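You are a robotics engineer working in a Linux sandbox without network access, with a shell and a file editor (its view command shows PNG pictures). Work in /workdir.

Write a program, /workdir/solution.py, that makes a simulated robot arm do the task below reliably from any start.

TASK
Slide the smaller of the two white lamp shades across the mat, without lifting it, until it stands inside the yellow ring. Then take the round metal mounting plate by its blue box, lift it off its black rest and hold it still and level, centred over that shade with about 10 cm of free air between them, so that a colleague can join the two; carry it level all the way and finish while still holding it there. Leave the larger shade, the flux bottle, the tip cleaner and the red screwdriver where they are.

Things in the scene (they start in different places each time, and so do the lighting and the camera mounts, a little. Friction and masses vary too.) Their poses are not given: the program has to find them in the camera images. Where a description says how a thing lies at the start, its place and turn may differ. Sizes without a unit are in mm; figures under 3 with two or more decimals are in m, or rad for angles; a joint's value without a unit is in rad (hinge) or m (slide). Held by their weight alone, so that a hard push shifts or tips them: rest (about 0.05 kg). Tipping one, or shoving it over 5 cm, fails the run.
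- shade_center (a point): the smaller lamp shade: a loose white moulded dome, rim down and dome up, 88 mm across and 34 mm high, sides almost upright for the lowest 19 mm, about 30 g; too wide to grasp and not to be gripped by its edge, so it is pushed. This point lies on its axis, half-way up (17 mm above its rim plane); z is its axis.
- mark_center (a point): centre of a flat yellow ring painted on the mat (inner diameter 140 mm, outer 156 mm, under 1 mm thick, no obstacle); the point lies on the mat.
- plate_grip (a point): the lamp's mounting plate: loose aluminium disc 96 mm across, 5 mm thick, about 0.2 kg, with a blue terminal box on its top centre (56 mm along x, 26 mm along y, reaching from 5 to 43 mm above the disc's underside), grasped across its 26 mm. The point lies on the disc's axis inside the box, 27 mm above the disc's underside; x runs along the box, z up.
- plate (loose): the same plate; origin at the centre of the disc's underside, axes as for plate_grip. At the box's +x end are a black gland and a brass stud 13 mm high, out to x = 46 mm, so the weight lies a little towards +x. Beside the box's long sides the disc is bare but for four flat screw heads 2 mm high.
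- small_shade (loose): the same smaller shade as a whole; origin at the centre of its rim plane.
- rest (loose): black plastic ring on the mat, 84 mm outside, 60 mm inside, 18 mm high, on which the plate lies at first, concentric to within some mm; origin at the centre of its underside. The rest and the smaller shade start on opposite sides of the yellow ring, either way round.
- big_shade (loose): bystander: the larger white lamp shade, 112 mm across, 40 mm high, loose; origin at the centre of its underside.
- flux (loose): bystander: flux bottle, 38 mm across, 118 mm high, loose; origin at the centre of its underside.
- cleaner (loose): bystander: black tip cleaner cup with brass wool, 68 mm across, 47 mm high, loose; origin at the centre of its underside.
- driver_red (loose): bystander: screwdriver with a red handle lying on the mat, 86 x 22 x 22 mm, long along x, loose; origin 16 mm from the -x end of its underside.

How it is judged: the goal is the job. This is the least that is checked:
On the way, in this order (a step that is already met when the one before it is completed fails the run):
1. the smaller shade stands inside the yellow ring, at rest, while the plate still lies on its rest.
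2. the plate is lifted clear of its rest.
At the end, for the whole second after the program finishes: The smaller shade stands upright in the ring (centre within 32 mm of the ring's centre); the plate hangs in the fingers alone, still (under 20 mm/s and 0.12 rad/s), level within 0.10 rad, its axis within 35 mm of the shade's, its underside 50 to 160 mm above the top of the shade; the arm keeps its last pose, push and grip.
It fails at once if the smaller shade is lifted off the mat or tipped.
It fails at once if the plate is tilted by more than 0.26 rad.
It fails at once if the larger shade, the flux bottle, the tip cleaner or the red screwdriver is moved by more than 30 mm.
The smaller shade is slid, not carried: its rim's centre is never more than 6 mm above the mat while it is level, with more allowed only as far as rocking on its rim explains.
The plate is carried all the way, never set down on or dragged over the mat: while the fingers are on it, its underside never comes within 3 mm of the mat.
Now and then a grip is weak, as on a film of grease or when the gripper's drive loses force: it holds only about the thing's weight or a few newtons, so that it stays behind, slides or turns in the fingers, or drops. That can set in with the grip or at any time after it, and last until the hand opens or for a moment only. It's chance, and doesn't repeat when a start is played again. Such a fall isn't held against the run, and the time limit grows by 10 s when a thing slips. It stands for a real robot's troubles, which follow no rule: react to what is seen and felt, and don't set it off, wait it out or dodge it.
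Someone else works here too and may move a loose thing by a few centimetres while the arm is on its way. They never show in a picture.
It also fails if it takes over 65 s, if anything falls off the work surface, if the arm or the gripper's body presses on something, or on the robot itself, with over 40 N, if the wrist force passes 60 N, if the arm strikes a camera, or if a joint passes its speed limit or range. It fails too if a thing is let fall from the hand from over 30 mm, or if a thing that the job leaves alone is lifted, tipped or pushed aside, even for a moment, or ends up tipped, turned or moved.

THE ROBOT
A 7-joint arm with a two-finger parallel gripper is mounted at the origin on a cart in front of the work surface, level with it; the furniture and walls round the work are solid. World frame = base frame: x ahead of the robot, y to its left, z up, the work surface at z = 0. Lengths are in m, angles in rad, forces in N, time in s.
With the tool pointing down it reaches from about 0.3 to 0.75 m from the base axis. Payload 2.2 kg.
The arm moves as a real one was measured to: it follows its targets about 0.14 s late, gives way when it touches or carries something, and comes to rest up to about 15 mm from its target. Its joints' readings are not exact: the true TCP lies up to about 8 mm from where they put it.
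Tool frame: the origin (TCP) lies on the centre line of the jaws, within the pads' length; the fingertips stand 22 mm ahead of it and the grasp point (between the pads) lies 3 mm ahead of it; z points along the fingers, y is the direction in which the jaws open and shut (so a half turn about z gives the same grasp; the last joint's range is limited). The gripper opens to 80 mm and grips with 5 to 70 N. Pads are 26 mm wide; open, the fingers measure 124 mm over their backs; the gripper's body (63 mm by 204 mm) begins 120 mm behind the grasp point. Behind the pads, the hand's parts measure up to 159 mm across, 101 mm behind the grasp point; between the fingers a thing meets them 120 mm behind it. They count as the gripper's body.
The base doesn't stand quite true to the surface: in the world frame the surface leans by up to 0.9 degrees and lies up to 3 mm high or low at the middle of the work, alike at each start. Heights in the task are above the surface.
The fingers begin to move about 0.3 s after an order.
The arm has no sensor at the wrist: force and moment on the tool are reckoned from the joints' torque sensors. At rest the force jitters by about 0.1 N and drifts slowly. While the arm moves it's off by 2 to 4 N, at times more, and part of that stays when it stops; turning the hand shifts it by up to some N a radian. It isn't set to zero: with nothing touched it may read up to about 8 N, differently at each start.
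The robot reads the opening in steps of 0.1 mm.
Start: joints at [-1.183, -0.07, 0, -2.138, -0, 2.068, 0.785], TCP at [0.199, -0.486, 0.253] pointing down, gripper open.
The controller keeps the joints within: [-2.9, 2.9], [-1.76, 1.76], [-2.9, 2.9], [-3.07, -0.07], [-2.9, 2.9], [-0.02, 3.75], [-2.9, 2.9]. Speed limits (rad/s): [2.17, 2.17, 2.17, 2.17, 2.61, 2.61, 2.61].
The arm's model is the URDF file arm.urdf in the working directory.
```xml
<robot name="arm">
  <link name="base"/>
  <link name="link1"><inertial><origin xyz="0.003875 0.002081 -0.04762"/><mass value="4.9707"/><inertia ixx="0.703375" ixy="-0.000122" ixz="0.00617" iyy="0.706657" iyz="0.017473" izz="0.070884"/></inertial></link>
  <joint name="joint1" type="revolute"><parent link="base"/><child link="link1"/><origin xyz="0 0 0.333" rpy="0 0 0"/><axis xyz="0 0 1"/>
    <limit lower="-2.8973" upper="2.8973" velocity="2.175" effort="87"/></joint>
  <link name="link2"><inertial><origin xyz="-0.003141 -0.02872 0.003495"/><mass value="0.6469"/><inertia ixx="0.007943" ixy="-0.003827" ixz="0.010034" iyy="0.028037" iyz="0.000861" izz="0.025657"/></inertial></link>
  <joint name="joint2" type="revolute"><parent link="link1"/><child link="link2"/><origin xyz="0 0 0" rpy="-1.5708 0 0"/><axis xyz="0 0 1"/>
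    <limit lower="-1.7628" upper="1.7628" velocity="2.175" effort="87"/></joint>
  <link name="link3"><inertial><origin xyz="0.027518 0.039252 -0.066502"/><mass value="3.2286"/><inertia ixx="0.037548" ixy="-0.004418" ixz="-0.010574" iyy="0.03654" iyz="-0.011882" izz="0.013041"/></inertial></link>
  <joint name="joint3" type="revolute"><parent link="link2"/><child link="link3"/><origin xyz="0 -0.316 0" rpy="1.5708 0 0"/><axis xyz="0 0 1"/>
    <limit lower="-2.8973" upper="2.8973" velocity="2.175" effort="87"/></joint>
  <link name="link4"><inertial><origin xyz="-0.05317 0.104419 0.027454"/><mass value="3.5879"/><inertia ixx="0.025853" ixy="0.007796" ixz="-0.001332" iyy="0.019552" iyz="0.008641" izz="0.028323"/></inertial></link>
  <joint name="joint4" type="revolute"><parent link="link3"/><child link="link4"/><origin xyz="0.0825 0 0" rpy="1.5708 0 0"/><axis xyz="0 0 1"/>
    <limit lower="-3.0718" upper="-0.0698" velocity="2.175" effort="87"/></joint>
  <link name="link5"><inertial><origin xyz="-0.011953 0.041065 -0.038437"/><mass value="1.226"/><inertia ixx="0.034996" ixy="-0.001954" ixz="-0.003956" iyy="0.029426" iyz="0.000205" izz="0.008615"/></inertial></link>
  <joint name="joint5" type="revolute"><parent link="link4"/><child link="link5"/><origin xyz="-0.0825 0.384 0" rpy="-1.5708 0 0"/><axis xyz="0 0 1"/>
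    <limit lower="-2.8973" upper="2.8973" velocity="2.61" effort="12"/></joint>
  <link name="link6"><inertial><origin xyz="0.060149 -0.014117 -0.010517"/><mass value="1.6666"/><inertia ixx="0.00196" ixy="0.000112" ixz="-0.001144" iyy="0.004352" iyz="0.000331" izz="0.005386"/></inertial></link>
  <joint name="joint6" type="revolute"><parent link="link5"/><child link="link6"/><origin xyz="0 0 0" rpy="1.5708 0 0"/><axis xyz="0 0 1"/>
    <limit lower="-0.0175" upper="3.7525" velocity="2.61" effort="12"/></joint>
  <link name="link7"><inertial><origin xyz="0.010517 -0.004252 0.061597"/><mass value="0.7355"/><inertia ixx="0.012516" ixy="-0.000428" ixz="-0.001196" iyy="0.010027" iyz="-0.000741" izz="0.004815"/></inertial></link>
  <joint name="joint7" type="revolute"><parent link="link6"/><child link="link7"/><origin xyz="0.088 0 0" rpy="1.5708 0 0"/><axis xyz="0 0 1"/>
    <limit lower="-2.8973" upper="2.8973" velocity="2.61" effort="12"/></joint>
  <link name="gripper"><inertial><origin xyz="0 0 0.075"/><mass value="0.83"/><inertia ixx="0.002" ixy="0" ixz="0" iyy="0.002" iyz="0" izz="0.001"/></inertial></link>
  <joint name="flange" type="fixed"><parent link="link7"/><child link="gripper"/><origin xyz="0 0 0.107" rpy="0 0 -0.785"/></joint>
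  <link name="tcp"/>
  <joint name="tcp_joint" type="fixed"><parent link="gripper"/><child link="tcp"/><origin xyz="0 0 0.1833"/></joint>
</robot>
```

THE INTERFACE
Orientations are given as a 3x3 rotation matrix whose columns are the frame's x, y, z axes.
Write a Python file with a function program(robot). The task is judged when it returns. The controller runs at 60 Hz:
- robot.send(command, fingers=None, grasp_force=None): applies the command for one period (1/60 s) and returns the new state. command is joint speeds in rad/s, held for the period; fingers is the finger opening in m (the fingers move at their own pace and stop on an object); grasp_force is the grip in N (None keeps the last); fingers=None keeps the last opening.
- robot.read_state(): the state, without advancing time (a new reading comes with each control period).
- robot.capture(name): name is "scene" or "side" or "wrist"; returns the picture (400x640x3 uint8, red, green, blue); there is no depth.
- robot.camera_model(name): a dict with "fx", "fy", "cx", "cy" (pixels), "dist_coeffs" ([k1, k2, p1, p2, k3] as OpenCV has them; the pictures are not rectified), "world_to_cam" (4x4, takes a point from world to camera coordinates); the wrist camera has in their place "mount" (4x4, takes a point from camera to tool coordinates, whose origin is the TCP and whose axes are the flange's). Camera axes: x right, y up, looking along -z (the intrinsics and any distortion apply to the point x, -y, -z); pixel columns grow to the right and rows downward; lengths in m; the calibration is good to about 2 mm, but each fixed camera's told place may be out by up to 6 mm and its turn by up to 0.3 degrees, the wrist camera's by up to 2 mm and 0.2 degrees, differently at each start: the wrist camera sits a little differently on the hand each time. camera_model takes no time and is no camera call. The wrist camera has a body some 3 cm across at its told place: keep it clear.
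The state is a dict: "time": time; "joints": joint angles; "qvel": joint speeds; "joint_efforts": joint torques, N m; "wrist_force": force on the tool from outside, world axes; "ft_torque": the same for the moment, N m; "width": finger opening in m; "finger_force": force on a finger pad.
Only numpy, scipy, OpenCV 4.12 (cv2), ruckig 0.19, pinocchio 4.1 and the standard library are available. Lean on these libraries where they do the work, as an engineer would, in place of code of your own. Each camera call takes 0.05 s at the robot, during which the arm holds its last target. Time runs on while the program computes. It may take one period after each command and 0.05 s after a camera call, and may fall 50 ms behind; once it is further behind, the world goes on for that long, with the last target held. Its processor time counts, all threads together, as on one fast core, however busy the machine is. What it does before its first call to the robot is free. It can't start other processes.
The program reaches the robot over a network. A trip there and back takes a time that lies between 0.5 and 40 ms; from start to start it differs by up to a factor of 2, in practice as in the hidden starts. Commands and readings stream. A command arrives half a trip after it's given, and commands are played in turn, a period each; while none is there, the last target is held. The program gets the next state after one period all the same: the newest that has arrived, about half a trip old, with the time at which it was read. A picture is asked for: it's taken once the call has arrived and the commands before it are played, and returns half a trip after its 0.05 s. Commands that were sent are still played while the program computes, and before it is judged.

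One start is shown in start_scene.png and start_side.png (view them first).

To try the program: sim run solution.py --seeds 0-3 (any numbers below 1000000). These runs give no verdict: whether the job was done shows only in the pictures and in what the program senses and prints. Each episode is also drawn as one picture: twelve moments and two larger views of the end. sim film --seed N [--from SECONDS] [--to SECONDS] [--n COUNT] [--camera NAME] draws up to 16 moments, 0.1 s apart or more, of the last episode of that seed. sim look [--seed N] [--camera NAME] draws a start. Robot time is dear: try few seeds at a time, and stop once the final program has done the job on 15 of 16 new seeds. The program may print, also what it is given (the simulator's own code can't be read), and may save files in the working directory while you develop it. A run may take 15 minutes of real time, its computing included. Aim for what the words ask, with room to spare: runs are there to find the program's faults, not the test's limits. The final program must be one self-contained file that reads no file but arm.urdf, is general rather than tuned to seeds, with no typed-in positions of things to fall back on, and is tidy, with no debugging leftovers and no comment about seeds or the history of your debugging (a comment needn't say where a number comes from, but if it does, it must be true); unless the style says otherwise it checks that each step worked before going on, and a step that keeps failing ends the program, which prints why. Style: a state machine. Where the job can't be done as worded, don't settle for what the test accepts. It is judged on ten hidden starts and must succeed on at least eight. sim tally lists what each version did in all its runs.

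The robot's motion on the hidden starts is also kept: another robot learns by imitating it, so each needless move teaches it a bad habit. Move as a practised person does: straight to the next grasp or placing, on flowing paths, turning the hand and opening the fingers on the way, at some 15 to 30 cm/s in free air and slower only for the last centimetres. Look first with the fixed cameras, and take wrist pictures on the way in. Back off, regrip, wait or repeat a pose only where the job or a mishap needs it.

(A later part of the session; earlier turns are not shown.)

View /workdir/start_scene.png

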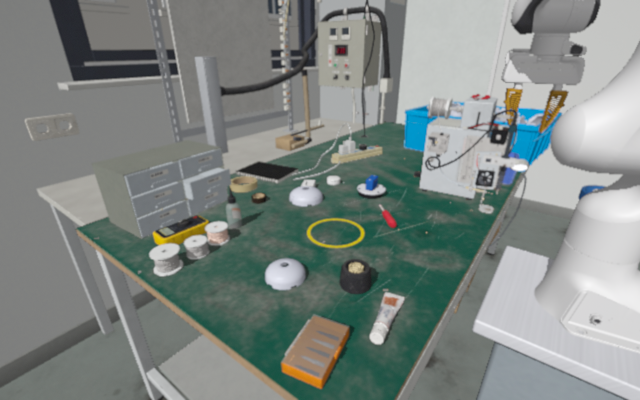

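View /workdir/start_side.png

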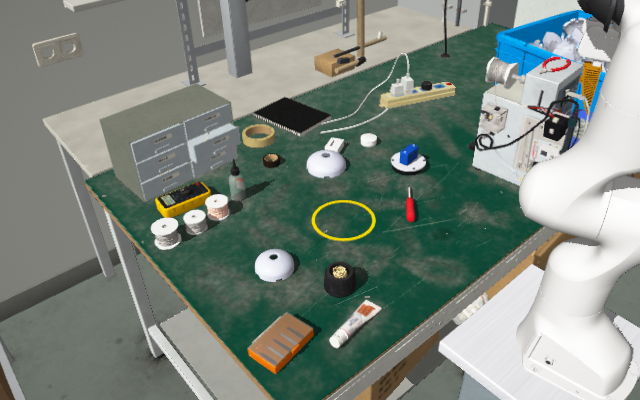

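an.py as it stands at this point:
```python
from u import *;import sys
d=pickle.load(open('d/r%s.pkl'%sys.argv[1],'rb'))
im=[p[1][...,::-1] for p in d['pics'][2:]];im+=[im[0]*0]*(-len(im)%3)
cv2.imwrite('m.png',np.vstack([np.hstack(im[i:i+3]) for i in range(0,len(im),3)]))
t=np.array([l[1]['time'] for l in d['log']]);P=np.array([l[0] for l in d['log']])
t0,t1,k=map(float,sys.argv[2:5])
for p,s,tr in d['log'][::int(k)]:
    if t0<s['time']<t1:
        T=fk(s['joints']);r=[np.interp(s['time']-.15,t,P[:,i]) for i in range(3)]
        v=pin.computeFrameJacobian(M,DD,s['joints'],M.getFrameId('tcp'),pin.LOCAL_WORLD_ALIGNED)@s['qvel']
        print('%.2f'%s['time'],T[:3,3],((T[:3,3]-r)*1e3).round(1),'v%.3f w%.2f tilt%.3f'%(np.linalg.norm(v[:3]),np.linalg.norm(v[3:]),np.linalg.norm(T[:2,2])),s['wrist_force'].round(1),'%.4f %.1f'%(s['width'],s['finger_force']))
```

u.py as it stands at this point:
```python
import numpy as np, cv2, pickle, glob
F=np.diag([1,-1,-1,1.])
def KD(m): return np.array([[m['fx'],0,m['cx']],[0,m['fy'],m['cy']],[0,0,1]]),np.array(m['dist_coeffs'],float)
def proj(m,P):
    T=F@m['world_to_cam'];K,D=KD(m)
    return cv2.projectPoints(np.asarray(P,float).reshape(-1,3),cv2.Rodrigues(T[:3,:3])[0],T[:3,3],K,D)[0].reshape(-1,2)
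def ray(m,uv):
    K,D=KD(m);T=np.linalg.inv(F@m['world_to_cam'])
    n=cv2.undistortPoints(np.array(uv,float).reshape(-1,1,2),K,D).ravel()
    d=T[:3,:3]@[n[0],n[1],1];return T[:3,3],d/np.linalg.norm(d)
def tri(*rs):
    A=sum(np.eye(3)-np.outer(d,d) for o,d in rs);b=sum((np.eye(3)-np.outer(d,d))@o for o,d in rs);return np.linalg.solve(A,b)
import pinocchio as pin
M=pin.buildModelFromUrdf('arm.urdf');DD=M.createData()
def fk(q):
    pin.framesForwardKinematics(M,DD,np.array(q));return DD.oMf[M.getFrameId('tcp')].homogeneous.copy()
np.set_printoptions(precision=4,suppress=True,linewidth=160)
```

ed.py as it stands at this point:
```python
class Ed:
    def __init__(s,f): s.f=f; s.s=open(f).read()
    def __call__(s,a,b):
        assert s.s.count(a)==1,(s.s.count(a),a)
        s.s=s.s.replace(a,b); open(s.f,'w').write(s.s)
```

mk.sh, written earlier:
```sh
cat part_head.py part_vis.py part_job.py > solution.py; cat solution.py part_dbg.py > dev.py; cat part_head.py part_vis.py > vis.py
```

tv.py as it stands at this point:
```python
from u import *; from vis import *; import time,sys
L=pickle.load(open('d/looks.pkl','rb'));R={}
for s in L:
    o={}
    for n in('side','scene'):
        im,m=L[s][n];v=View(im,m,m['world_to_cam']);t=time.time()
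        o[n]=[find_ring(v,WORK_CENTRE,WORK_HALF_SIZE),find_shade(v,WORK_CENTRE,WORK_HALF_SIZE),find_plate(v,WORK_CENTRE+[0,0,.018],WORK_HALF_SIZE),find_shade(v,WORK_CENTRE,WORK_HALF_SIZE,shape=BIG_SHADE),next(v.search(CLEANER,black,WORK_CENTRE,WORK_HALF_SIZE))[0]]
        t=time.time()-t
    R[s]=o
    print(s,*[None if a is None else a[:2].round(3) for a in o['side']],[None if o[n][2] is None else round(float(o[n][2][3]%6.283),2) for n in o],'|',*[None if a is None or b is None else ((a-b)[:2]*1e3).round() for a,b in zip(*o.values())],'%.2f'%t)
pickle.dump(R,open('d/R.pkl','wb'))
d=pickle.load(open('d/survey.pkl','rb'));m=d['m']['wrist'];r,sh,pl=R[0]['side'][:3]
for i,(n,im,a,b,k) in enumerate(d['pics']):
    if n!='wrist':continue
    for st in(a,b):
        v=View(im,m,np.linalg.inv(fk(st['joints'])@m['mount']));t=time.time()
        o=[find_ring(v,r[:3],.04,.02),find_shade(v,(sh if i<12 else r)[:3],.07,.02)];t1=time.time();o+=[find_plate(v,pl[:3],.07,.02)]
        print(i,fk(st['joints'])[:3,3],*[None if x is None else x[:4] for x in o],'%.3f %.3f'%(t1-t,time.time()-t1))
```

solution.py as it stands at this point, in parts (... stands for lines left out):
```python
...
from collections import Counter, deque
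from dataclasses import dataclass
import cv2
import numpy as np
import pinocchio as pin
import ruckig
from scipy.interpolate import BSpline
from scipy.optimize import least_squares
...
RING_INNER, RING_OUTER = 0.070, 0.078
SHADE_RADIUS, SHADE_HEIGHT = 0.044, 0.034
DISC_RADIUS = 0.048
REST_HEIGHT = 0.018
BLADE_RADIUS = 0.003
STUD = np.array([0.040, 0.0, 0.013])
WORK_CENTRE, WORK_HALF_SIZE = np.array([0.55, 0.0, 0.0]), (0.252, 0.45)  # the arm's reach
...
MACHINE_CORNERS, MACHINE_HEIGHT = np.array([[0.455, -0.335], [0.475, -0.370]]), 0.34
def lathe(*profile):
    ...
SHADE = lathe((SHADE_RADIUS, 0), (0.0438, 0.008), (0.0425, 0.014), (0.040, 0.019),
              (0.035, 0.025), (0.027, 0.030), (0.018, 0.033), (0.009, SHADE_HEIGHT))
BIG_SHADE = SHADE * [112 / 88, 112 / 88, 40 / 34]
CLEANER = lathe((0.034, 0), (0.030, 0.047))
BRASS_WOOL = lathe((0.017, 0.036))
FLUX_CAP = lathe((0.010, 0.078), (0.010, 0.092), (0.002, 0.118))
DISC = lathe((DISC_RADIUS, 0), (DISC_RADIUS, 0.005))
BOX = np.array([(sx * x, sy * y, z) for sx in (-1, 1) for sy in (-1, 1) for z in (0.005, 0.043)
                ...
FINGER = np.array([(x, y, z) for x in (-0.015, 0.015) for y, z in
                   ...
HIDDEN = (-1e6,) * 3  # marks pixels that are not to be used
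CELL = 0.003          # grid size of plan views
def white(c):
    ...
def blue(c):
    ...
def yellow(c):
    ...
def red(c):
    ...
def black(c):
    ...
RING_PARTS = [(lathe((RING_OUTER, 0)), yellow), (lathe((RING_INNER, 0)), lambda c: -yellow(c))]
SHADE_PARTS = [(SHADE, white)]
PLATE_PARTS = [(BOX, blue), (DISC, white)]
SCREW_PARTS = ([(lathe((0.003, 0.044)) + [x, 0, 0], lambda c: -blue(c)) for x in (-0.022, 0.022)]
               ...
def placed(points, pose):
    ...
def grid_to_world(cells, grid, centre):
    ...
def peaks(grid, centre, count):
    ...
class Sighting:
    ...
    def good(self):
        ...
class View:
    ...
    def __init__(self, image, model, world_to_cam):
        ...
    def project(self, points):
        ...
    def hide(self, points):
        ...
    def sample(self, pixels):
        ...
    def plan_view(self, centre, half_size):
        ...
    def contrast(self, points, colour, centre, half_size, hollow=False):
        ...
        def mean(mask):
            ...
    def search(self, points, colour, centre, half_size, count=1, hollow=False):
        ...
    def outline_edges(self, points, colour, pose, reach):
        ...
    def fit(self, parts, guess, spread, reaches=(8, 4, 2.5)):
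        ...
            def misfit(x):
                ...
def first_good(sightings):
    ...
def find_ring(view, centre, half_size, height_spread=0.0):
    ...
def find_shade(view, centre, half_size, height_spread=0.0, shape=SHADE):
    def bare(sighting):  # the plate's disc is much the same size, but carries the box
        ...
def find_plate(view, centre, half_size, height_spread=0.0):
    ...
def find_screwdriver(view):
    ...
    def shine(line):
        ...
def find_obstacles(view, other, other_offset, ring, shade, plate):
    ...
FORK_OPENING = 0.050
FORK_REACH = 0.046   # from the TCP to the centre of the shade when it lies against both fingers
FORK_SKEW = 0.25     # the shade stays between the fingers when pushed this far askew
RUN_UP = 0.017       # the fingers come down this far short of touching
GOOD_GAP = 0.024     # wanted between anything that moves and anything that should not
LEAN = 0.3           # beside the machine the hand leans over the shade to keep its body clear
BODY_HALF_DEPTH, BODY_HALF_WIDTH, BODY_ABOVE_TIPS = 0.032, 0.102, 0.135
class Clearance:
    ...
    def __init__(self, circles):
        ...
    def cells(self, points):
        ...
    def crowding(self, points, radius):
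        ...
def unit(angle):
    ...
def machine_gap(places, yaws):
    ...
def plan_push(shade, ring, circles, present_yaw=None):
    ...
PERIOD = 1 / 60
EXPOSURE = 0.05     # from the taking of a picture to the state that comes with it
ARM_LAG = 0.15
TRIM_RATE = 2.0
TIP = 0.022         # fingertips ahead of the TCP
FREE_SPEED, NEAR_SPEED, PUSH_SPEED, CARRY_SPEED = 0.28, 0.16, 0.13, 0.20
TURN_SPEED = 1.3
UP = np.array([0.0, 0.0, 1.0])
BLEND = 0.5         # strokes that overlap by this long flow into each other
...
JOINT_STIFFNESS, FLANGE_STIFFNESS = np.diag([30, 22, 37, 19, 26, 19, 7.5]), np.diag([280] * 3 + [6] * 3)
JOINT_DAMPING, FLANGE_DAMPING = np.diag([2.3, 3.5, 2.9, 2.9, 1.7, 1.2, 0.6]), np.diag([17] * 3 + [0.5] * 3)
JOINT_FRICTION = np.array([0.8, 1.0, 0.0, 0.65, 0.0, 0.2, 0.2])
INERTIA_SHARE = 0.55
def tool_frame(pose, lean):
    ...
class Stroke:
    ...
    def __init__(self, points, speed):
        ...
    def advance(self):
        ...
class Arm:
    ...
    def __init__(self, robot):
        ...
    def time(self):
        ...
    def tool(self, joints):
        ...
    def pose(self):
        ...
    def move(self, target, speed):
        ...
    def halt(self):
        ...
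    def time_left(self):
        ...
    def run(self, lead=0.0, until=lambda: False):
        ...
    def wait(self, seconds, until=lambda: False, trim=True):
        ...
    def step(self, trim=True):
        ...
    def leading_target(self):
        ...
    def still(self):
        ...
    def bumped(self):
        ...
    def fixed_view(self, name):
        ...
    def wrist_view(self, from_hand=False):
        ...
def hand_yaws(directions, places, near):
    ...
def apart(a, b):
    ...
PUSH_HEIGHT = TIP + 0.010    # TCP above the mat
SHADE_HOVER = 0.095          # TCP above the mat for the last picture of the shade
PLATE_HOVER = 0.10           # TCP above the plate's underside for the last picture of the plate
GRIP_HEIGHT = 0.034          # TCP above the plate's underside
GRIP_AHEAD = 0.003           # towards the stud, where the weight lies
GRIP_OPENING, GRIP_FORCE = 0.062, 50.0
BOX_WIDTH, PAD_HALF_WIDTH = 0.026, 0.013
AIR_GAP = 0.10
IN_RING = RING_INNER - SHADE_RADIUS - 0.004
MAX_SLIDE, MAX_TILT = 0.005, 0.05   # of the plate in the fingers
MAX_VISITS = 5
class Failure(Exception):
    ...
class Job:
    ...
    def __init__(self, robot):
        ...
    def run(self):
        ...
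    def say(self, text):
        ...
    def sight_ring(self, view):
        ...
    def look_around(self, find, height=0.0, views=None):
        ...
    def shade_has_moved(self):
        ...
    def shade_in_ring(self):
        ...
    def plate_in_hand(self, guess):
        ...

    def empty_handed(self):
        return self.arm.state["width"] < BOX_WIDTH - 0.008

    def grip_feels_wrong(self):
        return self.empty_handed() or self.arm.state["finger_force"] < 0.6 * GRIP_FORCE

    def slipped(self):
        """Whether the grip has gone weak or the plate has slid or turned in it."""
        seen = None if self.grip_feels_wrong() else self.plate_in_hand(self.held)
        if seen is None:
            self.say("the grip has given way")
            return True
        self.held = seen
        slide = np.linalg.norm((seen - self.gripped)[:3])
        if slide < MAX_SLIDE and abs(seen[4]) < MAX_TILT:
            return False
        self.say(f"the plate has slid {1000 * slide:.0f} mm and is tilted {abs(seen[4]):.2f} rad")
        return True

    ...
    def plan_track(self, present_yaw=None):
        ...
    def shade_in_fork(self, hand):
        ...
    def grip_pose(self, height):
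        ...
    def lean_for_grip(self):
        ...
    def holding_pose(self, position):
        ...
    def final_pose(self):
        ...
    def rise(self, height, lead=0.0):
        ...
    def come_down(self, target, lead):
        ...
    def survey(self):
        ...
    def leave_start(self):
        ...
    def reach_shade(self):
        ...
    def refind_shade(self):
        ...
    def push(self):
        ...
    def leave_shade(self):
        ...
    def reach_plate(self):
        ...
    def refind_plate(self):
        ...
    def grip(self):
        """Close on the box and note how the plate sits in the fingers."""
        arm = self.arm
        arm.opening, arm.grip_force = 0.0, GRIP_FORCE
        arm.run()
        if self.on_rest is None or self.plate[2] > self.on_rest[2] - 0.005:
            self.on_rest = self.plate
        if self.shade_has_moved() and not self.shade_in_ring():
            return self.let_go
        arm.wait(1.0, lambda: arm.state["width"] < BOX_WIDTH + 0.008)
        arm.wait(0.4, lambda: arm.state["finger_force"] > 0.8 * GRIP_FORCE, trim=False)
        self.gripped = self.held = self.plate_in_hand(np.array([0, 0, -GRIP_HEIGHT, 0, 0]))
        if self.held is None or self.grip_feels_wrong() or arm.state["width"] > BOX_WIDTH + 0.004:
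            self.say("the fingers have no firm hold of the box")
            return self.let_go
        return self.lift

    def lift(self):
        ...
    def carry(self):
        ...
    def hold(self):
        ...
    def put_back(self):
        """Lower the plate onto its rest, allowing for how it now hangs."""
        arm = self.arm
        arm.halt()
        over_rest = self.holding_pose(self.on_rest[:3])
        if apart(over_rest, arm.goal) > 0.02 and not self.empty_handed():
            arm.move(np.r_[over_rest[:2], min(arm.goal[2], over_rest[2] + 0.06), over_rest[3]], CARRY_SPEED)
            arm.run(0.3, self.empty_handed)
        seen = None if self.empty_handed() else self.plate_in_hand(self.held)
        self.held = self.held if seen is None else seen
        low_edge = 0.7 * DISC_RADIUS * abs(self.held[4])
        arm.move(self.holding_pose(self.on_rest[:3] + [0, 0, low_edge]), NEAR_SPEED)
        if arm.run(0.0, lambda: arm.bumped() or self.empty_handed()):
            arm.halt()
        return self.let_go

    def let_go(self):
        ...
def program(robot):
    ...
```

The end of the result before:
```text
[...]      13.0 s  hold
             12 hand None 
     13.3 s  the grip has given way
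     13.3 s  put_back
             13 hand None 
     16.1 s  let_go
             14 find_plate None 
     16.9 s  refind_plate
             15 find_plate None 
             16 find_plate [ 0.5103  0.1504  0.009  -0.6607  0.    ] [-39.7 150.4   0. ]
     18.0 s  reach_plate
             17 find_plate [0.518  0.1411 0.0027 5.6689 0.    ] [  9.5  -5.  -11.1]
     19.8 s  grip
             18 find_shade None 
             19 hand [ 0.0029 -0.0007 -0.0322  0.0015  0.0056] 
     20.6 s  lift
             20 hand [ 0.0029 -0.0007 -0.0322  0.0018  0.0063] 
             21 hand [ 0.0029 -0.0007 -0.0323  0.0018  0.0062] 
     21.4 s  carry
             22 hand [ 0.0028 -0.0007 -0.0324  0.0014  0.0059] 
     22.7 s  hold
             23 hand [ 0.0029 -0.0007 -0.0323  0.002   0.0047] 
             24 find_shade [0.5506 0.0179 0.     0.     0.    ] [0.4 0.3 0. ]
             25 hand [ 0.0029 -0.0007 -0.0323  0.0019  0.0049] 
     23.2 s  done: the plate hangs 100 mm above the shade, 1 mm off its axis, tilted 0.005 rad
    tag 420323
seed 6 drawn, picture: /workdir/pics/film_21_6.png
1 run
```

```bash
cd /workdir; python3 an.py 407900 14.1 15 5; python3 an.py 433315 10.8 13.8 10;  python3 an.py 420323 11.6 13.6 10; python3 -c "
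from u import *
g=lambda t,i:pickle.load(open(f'd/r{t}.pkl','rb'))['pics'][i][1][...,::-1]
cv2.imwrite('m2.png',np.vstack([np.hstack([g(433315,i) for i in(11,12,13)]),np.hstack([g(420323,i) for i in(12,13,16)])]))"
```

View /workdir/m2.png

```text
14.17 [ 0.5816 -0.2536  0.0499] [-0.2 -0.6 -0.6] v0.000 w0.00 tilt0.001 [3.2 0.1 0. ] 0.0239 50.0
14.25 [ 0.5816 -0.2536  0.0499] [-0.2 -0.6 -0.6] v0.000 w0.00 tilt0.001 [3.2 0.4 0.1] 0.0239 50.0
14.39 [ 0.5816 -0.2536  0.0499] [-0.2 -0.6 -0.9] v0.001 w0.00 tilt0.001 [ 3.   0.5 -0.2] 0.0251 18.5
14.47 [ 0.5816 -0.2536  0.0499] [-0.2 -0.6 -1.7] v0.000 w0.00 tilt0.001 [ 3.1  0.5 -0. ] 0.0251 18.4
14.56 [ 0.5816 -0.2536  0.0499] [-0.1 -0.6 -1.6] v0.001 w0.00 tilt0.001 [ 3.2  0.5 -0. ] 0.0251 18.4
14.64 [ 0.5816 -0.2536  0.0499] [ 0.1 -0.4 -0.8] v0.000 w0.00 tilt0.001 [ 3.1  0.6 -0.1] 0.0251 18.4
14.72 [ 0.5816 -0.2536  0.0499] [ 0.4 -0.1  0.2] v0.000 w0.00 tilt0.001 [ 3.1  0.5 -0.1] 0.0251 18.4
14.81 [ 0.5816 -0.2536  0.0499] [ 0.4 -0.1  0.4] v0.001 w0.00 tilt0.001 [3.1 0.5 0. ] 0.0251 18.4
14.89 [ 0.5816 -0.2536  0.0499] [ 0.4 -0.1  0.4] v0.000 w0.00 tilt0.001 [ 3.1  0.5 -0.1] 0.0251 18.4
14.97 [ 0.5816 -0.2536  0.0499] [ 0.4 -0.1  0.4] v0.001 w0.00 tilt0.001 [ 3.2  0.5 -0.1] 0.0251 18.4
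10.93 [0.5975 0.1775 0.0941] [-0.7 -0.2 -2.7] v0.148 w0.01 tilt0.001 [-0.5 -2.4 -3. ] 0.0240 50.0
11.17 [0.5951 0.1768 0.127 ] [-3.1 -0.9 -0.3] v0.131 w0.02 tilt0.002 [-0.6 -2.  -2.6] 0.0260 50.0
11.33 [0.5946 0.1754 0.1505] [-3.3 -0.2 -3.1] v0.140 w0.03 tilt0.003 [ 0.1 -2.  -1.2] 0.0260 50.0
11.50 [0.5943 0.1622 0.1686] [-0.7  1.   1.2] v0.146 w0.08 tilt0.004 [-1.2 -1.7 -0.2] 0.0260 50.0
11.72 [0.5882 0.1237 0.174 ] [1.3 2.7 4.8] v0.162 w0.03 tilt0.003 [-2.  -3.8 -0.2] 0.0260 50.0
11.89 [0.5852 0.1145 0.1717] [-0.1  1.5  2.5] v0.014 w0.02 tilt0.001 [-1.4 -2.4 -0.4] 0.0260 50.0
12.06 [0.5861 0.1171 0.1659] [-0.1 -0.1  0.6] v0.078 w0.02 tilt0.001 [-0.2 -3.6  0.1] 0.0260 50.0
12.22 [0.5889 0.1304 0.1515] [-0.7 -2.1 -0.2] v0.153 w0.02 tilt0.001 [ 0.  -2.5  0.2] 0.0260 50.0
12.39 [0.5936 0.1514 0.1338] [-0.8 -2.2  1. ] v0.170 w0.01 tilt0.002 [-0.  -3.4 -0.3] 0.0260 50.0
12.62 [0.5985 0.1723 0.116 ] [ 0.3  1.4 -1.2] v0.065 w0.00 tilt0.001 [-0.8 -3.1  1. ] 0.0260 50.0
12.79 [0.5994 0.1762 0.1086] [-0.3 -1.1 -0.6] v0.054 w0.02 tilt0.000 [-1.4 -1.6  1.6] 0.0260 50.0
12.96 [0.6003 0.1766 0.0959] [ 0.5 -1.1 -0.3] v0.099 w0.01 tilt0.001 [ 0.2 -2.9  0.5] 0.0260 50.0
13.12 [0.6015 0.1769 0.0793] [ 1.7 -0.8  3.3] v0.079 w0.04 tilt0.002 [-0.7 -4.8  0.4] 0.0260 50.0
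13.29 [0.6022 0.1774 0.065 ] [ 2.5 -0.2  6.6] v0.080 w0.01 tilt0.004 [-0.8 -3.4  1.8] 0.0260 50.0
13.46 [0.6022 0.1775 0.0562] [ 2.4 -0.2  4.5] v0.020 w0.00 tilt0.003 [-0.8 -2.7  1.8] 0.0260 1.8
13.62 [0.6021 0.1775 0.0557] [ 2.4 -0.2  4.3] v0.001 w0.00 tilt0.003 [-0.5 -2.9  1.9] 0.0260 1.8
13.79 [0.6016 0.1774 0.0552] [ 1.9 -0.3  3.9] v0.018 w0.03 tilt0.002 [-0.1 -2.2 -0.8] 0.0300 0.0
11.63 [0.5037 0.2481 0.1714] [-0.6  3.2  1.9] v0.220 w0.04 tilt0.002 [-2.1 -4.3 -1.7] 0.0239 50.0
11.80 [0.5107 0.2125 0.1701] [-0.2  0.2  0.7] v0.212 w0.02 tilt0.002 [-2.8 -4.8 -1.7] 0.0239 50.0
12.03 [0.5193 0.167  0.1686] [-0.8  0.5 -0.9] v0.160 w0.02 tilt0.004 [-2.1 -4.8 -0.4] 0.0263 50.0
12.20 [0.5249 0.1454 0.1719] [ 0.9 -1.5  2.4] v0.144 w0.04 tilt0.001 [-2.9 -3.9  0.7] 0.0270 50.0
12.37 [0.5318 0.1176 0.1732] [1.2 3.4 3.8] v0.198 w0.01 tilt0.003 [-1.5 -4.3  1.1] 0.0270 50.0
12.53 [0.5382 0.0831 0.1732] [1.1 1.6 3.7] v0.216 w0.01 tilt0.003 [-1.5 -4.8  1.6] 0.0270 50.0
12.70 [0.5424 0.0488 0.1716] [-1.2 -0.1  2.2] v0.191 w0.02 tilt0.001 [-2.  -4.6  0.6] 0.0270 50.0
12.87 [0.5465 0.0226 0.1701] [-2.5  0.7  0.7] v0.120 w0.00 tilt0.000 [-2.6 -3.2 -0.1] 0.0270 50.0
13.03 [0.5486 0.0103 0.1698] [-2.7 -0.1  0.4] v0.032 w0.04 tilt0.000 [-2.3 -4.9 -0.6] 0.0270 50.0
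13.20 [0.5486 0.0091 0.1699] [-3.  -0.1  0.4] v0.002 w0.01 tilt0.000 [-1.9 -4.5 -1. ] 0.0270 50.0
13.43 [0.5486 0.0091 0.1699] [-3.  -0.1  0.4] v0.000 w0.00 tilt0.000 [-1.8 -4.6 -0.9] 0.0270 50.0
```

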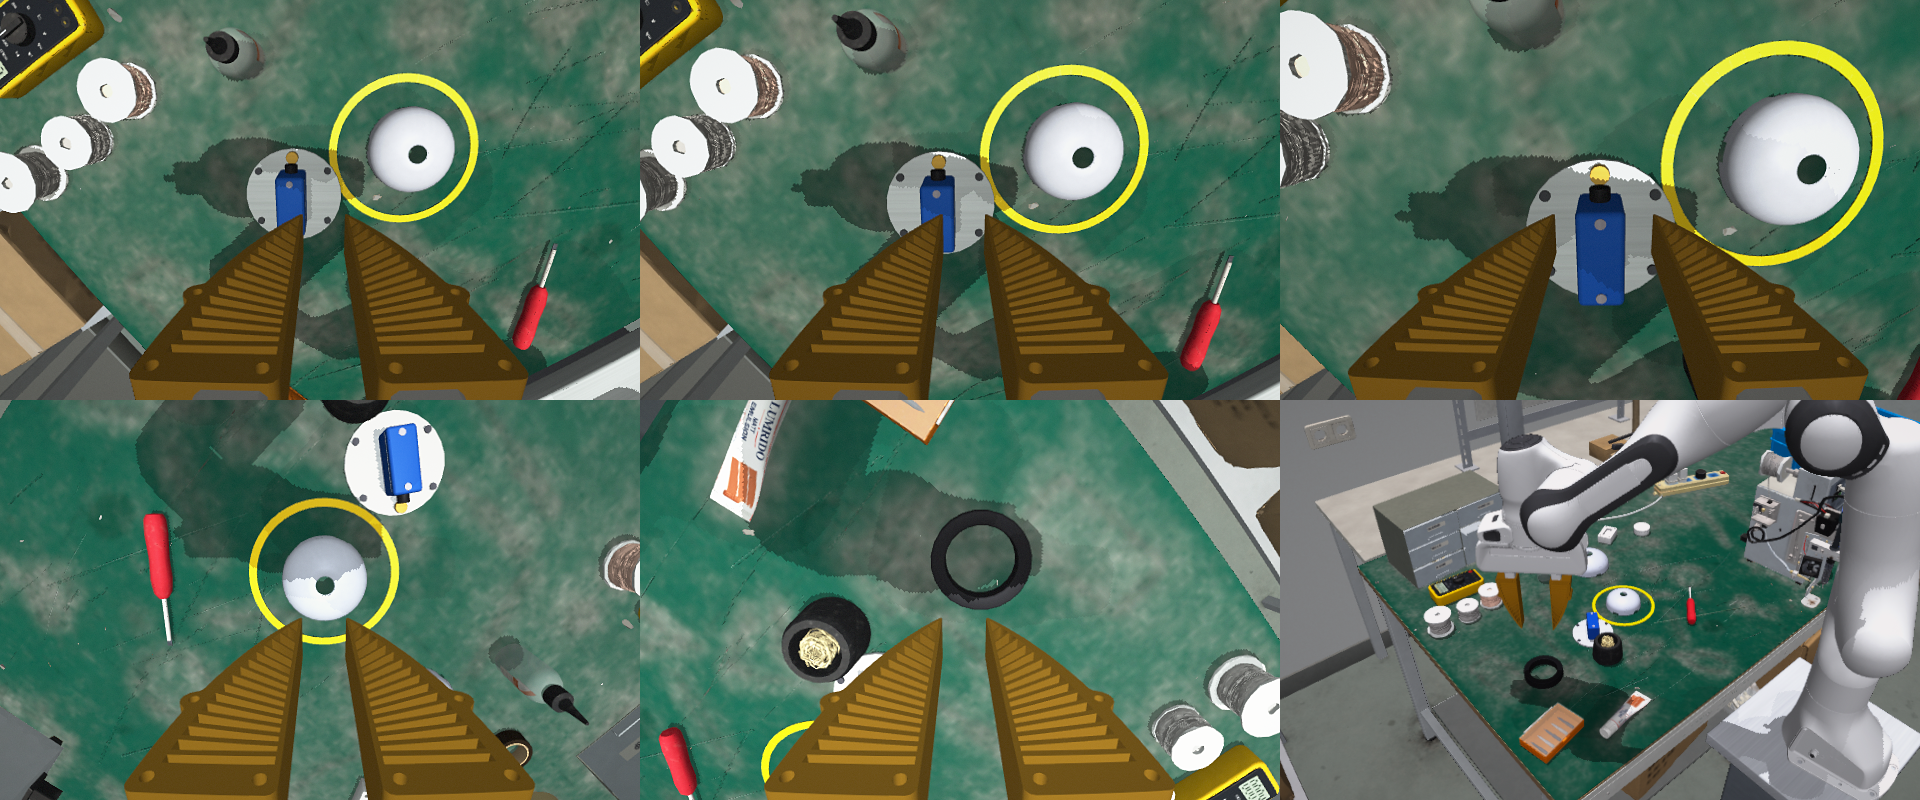

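```bash
cd /workdir; python3 - <<'E'
from ed import Ed
rep=Ed('part_job.py');s=rep.s
rep("< 0.6 * GRIP_FORCE","< 0.7 * GRIP_FORCE")
rep("self.plate[2] > self.on_rest[2] - 0.005","abs(self.plate[2] - self.on_rest[2]) < 0.005")
rep(s[s.index("        over_rest = "):s.index("        low_edge =")],'''        if self.plate_lost():
            return self.let_go
        over_rest = self.holding_pose(self.on_rest[:3])
        if apart(over_rest, arm.goal) > 0.02:
            arm.move(np.r_[over_rest[:2], min(arm.goal[2], over_rest[2] + 0.06), over_rest[3]], CARRY_SPEED)
            if arm.run(0.3, self.empty_handed) or self.plate_lost():
                arm.halt()
                return self.let_go
''')
rep('''    def slipped(self):''','''    def plate_lost(self):
        """Whether the plate has left the hand. If not, note how it hangs now."""
        seen = None if self.empty_handed() else self.plate_in_hand(self.held)
        if seen is None:
            return self.empty_handed() or self.arm.state["finger_force"] < 0.3
        self.held = seen
        return False

    def slipped(self):''')
E
sh mk.sh; python3 - <<'E'
from u import *;from vis import *
L=pickle.load(open('d/looks.pkl','rb'));R=pickle.load(open('d/R.pkl','rb'))
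for n in('side','scene'):
  E=[]
  for s in L:
    im,m=L[s][n];v=View(im,m,m['world_to_cam']);p=find_plate(v,WORK_CENTRE+[0,0,.018],WORK_HALF_SIZE);o=R[s][n][2]
    assert find_ring(v,WORK_CENTRE,WORK_HALF_SIZE) is not None
    E.append([np.linalg.norm((p-o)[:2]),abs(np.sin(p[3]-o[3])),np.linalg.norm(find_shade(v,WORK_CENTRE,WORK_HALF_SIZE)-R[s][n][1])])
  print(n,np.max(E,0))
E
awk 'length>120' solution.py; sed -n '1,55p;275,560p' solution.py
```

```bash
cd /workdir; sim run solution.py --seeds 100-103 | grep -vE 's  (survey|leave_start|push|leave_shade|lift|carry|hold)$'; sim tally | tail -2
```

```text
side [0.0011 0.2392 0.0001]
scene [0.0005 0.6879 0.0001]
"""Slide the small lamp shade into the yellow ring, then hold the mounting plate over it.

Things are found by fitting their known outlines to the pictures: first in the fixed
cameras, then in the wrist camera on the way in. The half-open fingers push the shade
like a fork. The job itself is the state machine in class Job.
"""
from collections import Counter, deque
from dataclasses import dataclass

import cv2
import numpy as np
import pinocchio as pin
import ruckig
from scipy.interpolate import BSpline
from scipy.optimize import least_squares

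cv2.setNumThreads(1)

# ------------------------------------------------------------------ things (m, rad)

RING_INNER, RING_OUTER = 0.070, 0.078
SHADE_RADIUS, SHADE_HEIGHT = 0.044, 0.034
DISC_RADIUS = 0.048
REST_HEIGHT = 0.018
BLADE_RADIUS = 0.003
STUD = np.array([0.040, 0.0, 0.013])
WORK_CENTRE, WORK_HALF_SIZE = np.array([0.55, 0.0, 0.0]), (0.252, 0.45)  # the arm's reach
# The soldering machine is part of the furniture. It stands beside the arm's start pose and
# fills the bench at smaller x and y than the corners of its wire feeder and of its housing.
MACHINE_CORNERS, MACHINE_HEIGHT = np.array([[0.455, -0.335], [0.475, -0.370]]), 0.34


def lathe(*profile):
    """Points on a solid of revolution, from (radius, height) pairs."""
    a = np.linspace(0, 2 * np.pi, 48, endpoint=False)
    return np.vstack([np.c_[r * np.cos(a), r * np.sin(a), np.full_like(a, z)] for r, z in profile])


SHADE = lathe((SHADE_RADIUS, 0), (0.0438, 0.008), (0.0425, 0.014), (0.040, 0.019),
              (0.035, 0.025), (0.027, 0.030), (0.018, 0.033), (0.009, SHADE_HEIGHT))
BIG_SHADE = SHADE * [112 / 88, 112 / 88, 40 / 34]
CLEANER = lathe((0.034, 0), (0.030, 0.047))
BRASS_WOOL = lathe((0.017, 0.036))
FLUX_CAP = lathe((0.010, 0.078), (0.010, 0.092), (0.002, 0.118))
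DISC = lathe((DISC_RADIUS, 0), (DISC_RADIUS, 0.005))
BOX = np.array([(sx * x, sy * y, z) for sx in (-1, 1) for sy in (-1, 1) for z in (0.005, 0.043)
                for x, y in ((0.028, 0.0115), (0.0265, 0.013))])
# What the wrist camera sees of one finger, in the tool frame, y counted from its pad.
FINGER = np.array([(x, y, z) for x in (-0.015, 0.015) for y, z in
                   ((-0.002, 0.024), (0.005, 0.024), (0.034, -0.055), (0.040, -0.098), (-0.002, -0.090))])


# ------------------------------------------------------------------ seeing

HIDDEN = (-1e6,) * 3  # marks pixels that are not to be used

    blade = max((middle + np.outer(np.linspace(0.05, 0.09, 7), end * axis) for end in (-1, 1)), key=shine)
    handle = middle + np.outer(np.linspace(-0.035, 0.035, 7), axis)
    return np.r_[np.c_[handle, np.full(7, 0.011)], np.c_[blade, np.full(7, BLADE_RADIUS)]]


def find_obstacles(view, other, other_offset, ring, shade, plate):
    """Circles (x, y, radius) that cover what stands on the mat besides the shade and the plate.
    The other fixed view, which sees things displaced by other_offset, confirms the dark ones."""
    circles = [find_screwdriver(view)]
    view.hide(placed(lathe((0.055, -0.003), (0.050, 0.040)), shade))
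    view.hide(placed(lathe((0.058, -REST_HEIGHT), (0.058, 0.008), (0.038, 0.048)), plate))
    big_shade = find_shade(view, WORK_CENTRE, WORK_HALF_SIZE, shape=BIG_SHADE)
    if big_shade is not None:
        circles.append(np.r_[big_shade[:2], BIG_SHADE[:, 0].max()])
    for shape, radius in ((CLEANER, 0.034), (FLUX_CAP, 0.030)):
        grids = [v.contrast(shape, black, WORK_CENTRE + offset, WORK_HALF_SIZE)
                 for v, offset in ((view, 0), (other, other_offset))]
        spot, _ = next(peaks(np.maximum(grids[0], 0) * np.maximum(grids[1], 0), WORK_CENTRE, 1))
        if shape is CLEANER:
            spot, _ = next(view.search(BRASS_WOOL, white, spot, 0.021))
        circles.append(np.r_[spot[:2], radius])
        view.hide(shape * [1.2, 1.2, 1] + spot)
    centre = WORK_CENTRE + [0, 0, 0.012]
    colours, _ = view.plan_view(centre, WORK_HALF_SIZE)
    whiteness = white(colours)
    clutter = (whiteness > 0.72 * np.percentile(whiteness, 99)) | (colours[..., 0] > 1.15 * colours[..., 1] + 5)
    clutter = cv2.morphologyEx(clutter.astype(np.uint8), cv2.MORPH_OPEN, np.ones((3, 3)))
    spots = grid_to_world(np.argwhere(clutter)[:, ::-1], clutter, centre)
    spots = spots[np.linalg.norm(spots - ring[:2], axis=1) > RING_OUTER + 0.025]
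    return np.vstack(circles + [np.c_[spots, np.zeros(len(spots))]])


# ------------------------------------------------------------------ planning the push

FORK_OPENING = 0.050
FORK_REACH = 0.046   # from the TCP to the centre of the shade when it lies against both fingers
FORK_SKEW = 0.25     # the shade stays between the fingers when pushed this far askew
RUN_UP = 0.017       # the fingers come down this far short of touching
GOOD_GAP = 0.024     # wanted between anything that moves and anything that should not
LEAN = 0.3           # beside the machine the hand leans over the shade to keep its body clear
BODY_HALF_DEPTH, BODY_HALF_WIDTH, BODY_ABOVE_TIPS = 0.032, 0.102, 0.135


class Clearance:
    """Distance from points on the mat to the nearest of some circles."""

    def __init__(self, circles):
        self.corner = WORK_CENTRE[:2] - WORK_HALF_SIZE - 0.05
        free = np.ones(self.cells(2 * WORK_CENTRE[:2] - self.corner)[::-1], np.uint8)
        for cell, radius in zip(self.cells(circles[:, :2]).tolist(), circles[:, 2]):
            cv2.circle(free, cell, round(radius / CELL), 0, -1)
        self.distance = cv2.distanceTransform(free, cv2.DIST_L2, cv2.DIST_MASK_PRECISE).T * CELL

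    def cells(self, points):
        return np.rint((points - self.corner) / CELL).astype(int)

    def crowding(self, points, radius):
        """0 for a disc with a good gap all round, 1 where it touches, and more where it overlaps."""
        cells = np.clip(self.cells(points), 0, np.array(self.distance.shape) - 1)
        gap = self.distance[cells[..., 0], cells[..., 1]] - radius
        return np.maximum(1 - gap / GOOD_GAP, 0) ** 2


def unit(angle):
    return np.stack([np.cos(angle), np.sin(angle)], axis=-1)


def machine_gap(places, yaws):
    """Distance from the gripper's body to the soldering machine, negative where they overlap."""
    ahead, across = unit(yaws), unit(yaws + np.pi / 2)
    extent = BODY_HALF_DEPTH * np.abs(ahead) + BODY_HALF_WIDTH * np.abs(across)
    broadside = ahead[..., 0] * ahead[..., 1] > 0  # which of the body's faces is turned to the corners
    normal = np.abs(np.where(broadside[..., None], ahead, across))
    half = np.where(broadside, BODY_HALF_DEPTH, BODY_HALF_WIDTH)
    return np.min([np.maximum((places - corner - extent).max(axis=-1), ((places - corner) * normal).sum(axis=-1) - half)
                   for corner in MACHINE_CORNERS], axis=0)


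def plan_push(shade, ring, circles, present_yaw=None):
    """The TCP's track (x, y, heading) that pushes the shade into the ring: straight to the
    centre where there is room, otherwise bent, or ending a little off centre."""
    thin = circles[:, 2] == BLADE_RADIUS
    clearance, blade = Clearance(circles[~thin]), Clearance(circles[thin])
    offsets = np.mgrid[-1:1:15j, -1:1:15j].reshape(2, -1).T
    offsets = offsets[np.linalg.norm(offsets, axis=1) <= 1]
    goals = ring[:2] + 0.013 * offsets
    crowding = clearance.crowding(goals, SHADE_RADIUS) + 0.3 * blade.crowding(goals, SHADE_RADIUS)
    goal = goals[np.argmin(crowding + 0.2 * (offsets ** 2).sum(axis=1))]

    # Candidates are Bezier curves that leave and arrive at various angles to the chord,
    # with the hand turned a little less, or a little more, than the curve.
    chord = goal - shade[:2]
    bearing, length = np.arctan2(chord[1], chord[0]), np.linalg.norm(chord)
    leave, arrive, sweep, skew = np.mgrid[-1.65:1.65:23j, -1.2:1.2:7j, 0.33:1:3j, -1:1:2j].reshape(4, -1)
    controls = np.stack(np.broadcast_arrays(0, sweep * np.exp(1j * leave), 1 - 0.33 * np.exp(1j * arrive), 1), axis=1)
    curves = BSpline([0] * 4 + [1] * 4, controls, 3, axis=1)
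    stations = np.linspace(0, 1, 25)
    along = curves(stations) * length * np.exp(1j * bearing)
    centres = shade[:2] + np.stack([along.real, along.imag], axis=-1)
    bends = np.angle(curves(stations, nu=1))
    headings = bearing + bends + skew[:, None] * FORK_SKEW * np.tanh(bends / FORK_SKEW)
    tracks = centres - FORK_REACH * unit(headings)
    tracks = np.concatenate([tracks[:, :1] - RUN_UP * unit(headings[:, :1]), tracks], axis=1)
    headings = np.concatenate([headings[:, :1], headings], axis=1)
    to_finger = (FORK_OPENING / 2 + 0.004) * unit(headings + np.pi / 2)

    cost = 2 * (np.diff(bends) ** 2 + np.diff(headings[:, 1:]) ** 2).sum(axis=1) + 0.4 * sweep
    for points, radius in ((centres, SHADE_RADIUS), (tracks + to_finger, 0.014), (tracks - to_finger, 0.014)):
        for weight, crowding in ((3, clearance.crowding(points, radius)), (1, blade.crowding(points, radius))):
            cost += weight * (crowding.max(axis=1) + 2 * crowding.mean(axis=1))
    leaning_body = tracks + BODY_ABOVE_TIPS * np.sin(LEAN) * unit(headings)
    cost += 6 * np.maximum(1 - machine_gap(leaning_body, headings).min(axis=1) / GOOD_GAP, 0) ** 2
    if present_yaw is not None:
        cost += 0.5 * np.sin(headings[:, 0] - present_yaw) ** 2
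    best = cost.argmin()
    return np.c_[tracks[best], headings[best]]


# ------------------------------------------------------------------ moving

PERIOD = 1 / 60
EXPOSURE = 0.05     # from the taking of a picture to the state that comes with it
ARM_LAG = 0.15
TRIM_RATE = 2.0
TIP = 0.022         # fingertips ahead of the TCP
FREE_SPEED, NEAR_SPEED, PUSH_SPEED, CARRY_SPEED = 0.28, 0.16, 0.13, 0.20
TURN_SPEED = 1.3
UP = np.array([0.0, 0.0, 1.0])
BLEND = 0.5         # strokes that overlap by this long flow into each other

# The arm follows its target like a mass on springs, at the joints and at the flange.
# These figures were fitted to recorded moves.
JOINT_STIFFNESS, FLANGE_STIFFNESS = np.diag([30, 22, 37, 19, 26, 19, 7.5]), np.diag([280] * 3 + [6] * 3)
JOINT_DAMPING, FLANGE_DAMPING = np.diag([2.3, 3.5, 2.9, 2.9, 1.7, 1.2, 0.6]), np.diag([17] * 3 + [0.5] * 3)
JOINT_FRICTION = np.array([0.8, 1.0, 0.0, 0.65, 0.0, 0.2, 0.2])
INERTIA_SHARE = 0.55


def tool_frame(pose, lean):
    """The tool frame of a hand pointing down at (x, y, z, yaw), then leant about its fingertips."""
    rotation = pin.rpy.rpyToMatrix(np.pi, lean, pose[3])
    return pin.SE3(rotation, pose[:3] - TIP * (rotation[:, 2] + UP)).homogeneous


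class Stroke:
    """A rest-to-rest displacement along a line of (x, y, z, yaw) points."""

    def __init__(self, points, speed):
        self.points = points - points[0]
        steps = np.diff(points, axis=0)
        times = np.maximum(np.linalg.norm(steps[:, :3], axis=1) / speed, np.abs(steps[:, 3]) / TURN_SPEED)
        self.stations = np.r_[0, np.cumsum(times + 1e-6)]
        request = ruckig.InputParameter(1)
        request.current_position, request.target_position = [0.0], [self.stations[-1]]
        request.max_velocity, request.max_acceleration, request.max_jerk = [1.0], [3.3], [14.0]
        self.profile = ruckig.Trajectory(1)
        ruckig.Ruckig(1).calculate(request, self.profile)
        self.left = self.profile.duration

    def advance(self):
        """Go on by one period and return the displacement still to come."""
        self.left = max(self.left - PERIOD, 0.0)
        station = self.profile.at_time(self.profile.duration - self.left)[0][0]
        return self.points[-1] - [np.interp(station, self.stations, axis) for axis in self.points.T]


class Arm:
    """Moves the downward-pointing hand along a sum of overlapping strokes, and takes pictures."""

    def __init__(self, robot):
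        self.model = pin.buildModelFromUrdf("arm.urdf")
        self.data = self.model.createData()
        self.frame = self.model.getFrameId("tcp")
        self.robot = robot
        self.cameras = {name: robot.camera_model(name) for name in ("scene", "side", "wrist")}
        self.state = robot.read_state()
        self.wanted = np.array(self.state["joints"])  # joints on the planned path
        self.sent = self.wanted.copy()                # the controller's target
        self.trim = np.zeros(7)                       # makes up for what the spring model misses
        self.recent = deque([self.wanted] * 11, maxlen=11)
        self.history = deque([np.r_[self.time, self.wanted]], maxlen=30)
        self.forces = deque([self.state["wrist_force"]], maxlen=24)
        self.goal = self.pose()                       # where the strokes under way end
        self.setpoint = self.goal.copy()
        self.strokes = []
        self.lean = 0.0                               # about the fingertips, towards the tool's x
        self.leans = deque([0.0] * 72, maxlen=72)     # its recent values, to ease it in and out
        self.opening = self.grip_force = None

    @property
    def time(self):
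        return self.state["time"]

    def tool(self, joints):
        pin.framesForwardKinematics(self.model, self.data, np.asarray(joints))
        return self.data.oMf[self.frame].homogeneous

    def pose(self):
        """The hand's (x, y, z, yaw) as the joints read, with any lean taken out."""
        tool = self.tool(self.state["joints"])
        return np.r_[tool[:3, 3] + TIP * (tool[:3, 2] + UP), np.arctan2(tool[1, 0], tool[0, 0])]

    def move(self, target, speed):
        """Begin a stroke from the present goal to a pose or along a line of poses."""
        points = np.vstack([self.goal, target])
        self.strokes.append(Stroke(points, speed))
        self.goal = points[-1]

    def halt(self):
        self.strokes = []
        self.goal = self.setpoint.copy()

    def time_left(self):
        return max((stroke.left for stroke in self.strokes), default=0.0)

    def run(self, lead=0.0, until=lambda: False):
        """Play the strokes up to lead seconds before their end. True if until() cut that short."""
        while self.time_left() > lead:
            self.step()
            if until():
                return True
        return False

    def wait(self, seconds, until=lambda: False, trim=True):
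        end = self.time + seconds
        while not until():
            if self.time >= end:
                return False
            self.step(trim)
        return True

    def step(self, trim=True):
        self.setpoint = self.goal - sum(stroke.advance() for stroke in self.strokes)
        self.strokes = [stroke for stroke in self.strokes if stroke.left > 0]
        self.leans.append(self.lean)
        aim = tool_frame(self.setpoint, np.average(self.leans, weights=np.hanning(len(self.leans))))

        tool = self.tool(self.wanted)
        jacobian = pin.computeFrameJacobian(self.model, self.data, self.wanted, self.frame, pin.LOCAL_WORLD_ALIGNED)
        turn = pin.log3(aim[:3, :3] @ tool[:3, :3].T)
        elbow_upright = np.eye(7)[2]
        self.wanted = self.wanted + np.linalg.solve(np.vstack([jacobian, elbow_upright]),
                                                    np.r_[aim[:3, 3] - tool[:3, 3], turn, 0.0])
        self.recent.append(self.wanted)
        if trim:
            past = np.array(self.history).T
            expected = np.array([np.interp(self.time - ARM_LAG, past[0], joint) for joint in past[1:]])
            self.trim = np.clip(self.trim + TRIM_RATE * PERIOD * (expected - self.state["joints"]), -0.06, 0.06)

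        target = np.clip(self.leading_target() + self.trim,
                         self.model.lowerPositionLimit + 0.03, self.model.upperPositionLimit - 0.03)
        speeds = (target - self.sent) / PERIOD
        speeds /= max(1.0, np.max(np.abs(speeds) / (0.8 * self.model.velocityLimit)))
        self.sent += speeds * PERIOD
        self.state = self.robot.send(speeds, fingers=self.opening, grasp_force=self.grip_force)
        self.history.append(np.r_[self.time, self.wanted])
        self.forces.append(self.state["wrist_force"])

    def leading_target(self):
        """The target whose springs pull the arm along the planned path."""
        early, joints, late = self.recent[0], self.recent[5], self.recent[10]
        speed = (late - early) / (10 * PERIOD)
        acceleration = (late - 2 * joints + early) / (5 * PERIOD) ** 2
        sliding = np.tanh(np.diff(self.recent, axis=0) / PERIOD / 0.03).mean(axis=0)
        jacobian = pin.computeFrameJacobian(self.model, self.data, joints, self.model.getFrameId("gripper"),
                                            pin.LOCAL_WORLD_ALIGNED)
        torque = (INERTIA_SHARE * pin.crba(self.model, self.data, joints) @ acceleration
                  + (JOINT_DAMPING + jacobian.T @ FLANGE_DAMPING @ jacobian) @ speed
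                  + JOINT_FRICTION * sliding)
        return joints + np.linalg.solve(JOINT_STIFFNESS + jacobian.T @ FLANGE_STIFFNESS @ jacobian, torque)

    def still(self):
        return np.abs(self.state["qvel"]).max() < 0.01

    def bumped(self):
        """Whether the upward force on the hand has just risen by more than motion explains."""
        upward = np.array(self.forces)[:, 2]
        return upward[-3:].mean() - upward[:8].mean() > 7.0

    def fixed_view(self, name):
        view = View(self.robot.capture(name), self.cameras[name], self.cameras[name]["world_to_cam"])
        self.state = self.robot.read_state()
        self.history.append(np.r_[self.time, self.wanted])
        return view
```

```text
seed 100: ran (15.82 s, 0.17 s of it while the program computed)
  peaks (forces smoothed over 0.04 s; joint_speed as a share of its limit): {'wrist_N': 3.33, 'joint_speed': 0.46}
  printed:
      2.1 s  reach_shade
      8.5 s  the shade is 4 mm from the ring's centre
      8.5 s  reach_plate
     10.6 s  grip
     14.5 s  done: the plate hangs 100 mm above the shade, 0 mm off its axis, tilted 0.004 rad
seed 101: ran (16.97 s, 0.17 s of it while the program computed)
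  peaks (forces smoothed over 0.04 s; joint_speed as a share of its limit): {'wrist_N': 3.48, 'joint_speed': 0.44}
  printed:
      2.2 s  reach_shade
      9.1 s  the shade is 7 mm from the ring's centre
      9.1 s  reach_plate
     11.5 s  grip
     15.7 s  done: the plate hangs 99 mm above the shade, 0 mm off its axis, tilted 0.007 rad
seed 102: ran (17.32 s, 0.16 s of it while the program computed)
  peaks (forces smoothed over 0.04 s; joint_speed as a share of its limit): {'wrist_N': 2.92, 'joint_speed': 0.36}; upsets: ['small_shade was moved 26 mm at 4.1 s']
  printed:
      2.1 s  reach_shade
      9.3 s  the shade is 9 mm from the ring's centre
      9.3 s  reach_plate
     11.8 s  grip
     16.0 s  done: the plate hangs 100 mm above the shade, 1 mm off its axis, tilted 0.007 rad
seed 103: ran (15.15 s, 0.17 s of it while the program computed)
  peaks (forces smoothed over 0.04 s; joint_speed as a share of its limit): {'wrist_N': 3.12, 'joint_speed': 0.45}; upsets: ['small_shade was moved 18 mm at 3.2 s']
  printed:
      2.1 s  reach_shade
      6.8 s  the shade is 2 mm from the ring's centre
      6.8 s  reach_plate
      9.4 s  grip
     13.8 s  done: the plate hangs 100 mm above the shade, 1 mm off its axis, tilted 0.007 rad
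seed 100 drawn, picture: /workdir/pics/film_25_100.png
seed 101 drawn, picture: /workdir/pics/film_25_101.png
seed 102 drawn, picture: /workdir/pics/film_25_102.png
seed 103 drawn, picture: /workdir/pics/film_25_103.png
4 run
version 10, devi.py: 1 runs, on seeds 6; peak wrist force 4 N, highest fall 103 mm, largest shift of a thing to be left alone 2 mm
version 11, solution.py as it stands: 4 runs, on seeds 100-103; peak wrist force 4 N, highest fall 0 mm, largest shift of a thing to be left alone 0 mm
```

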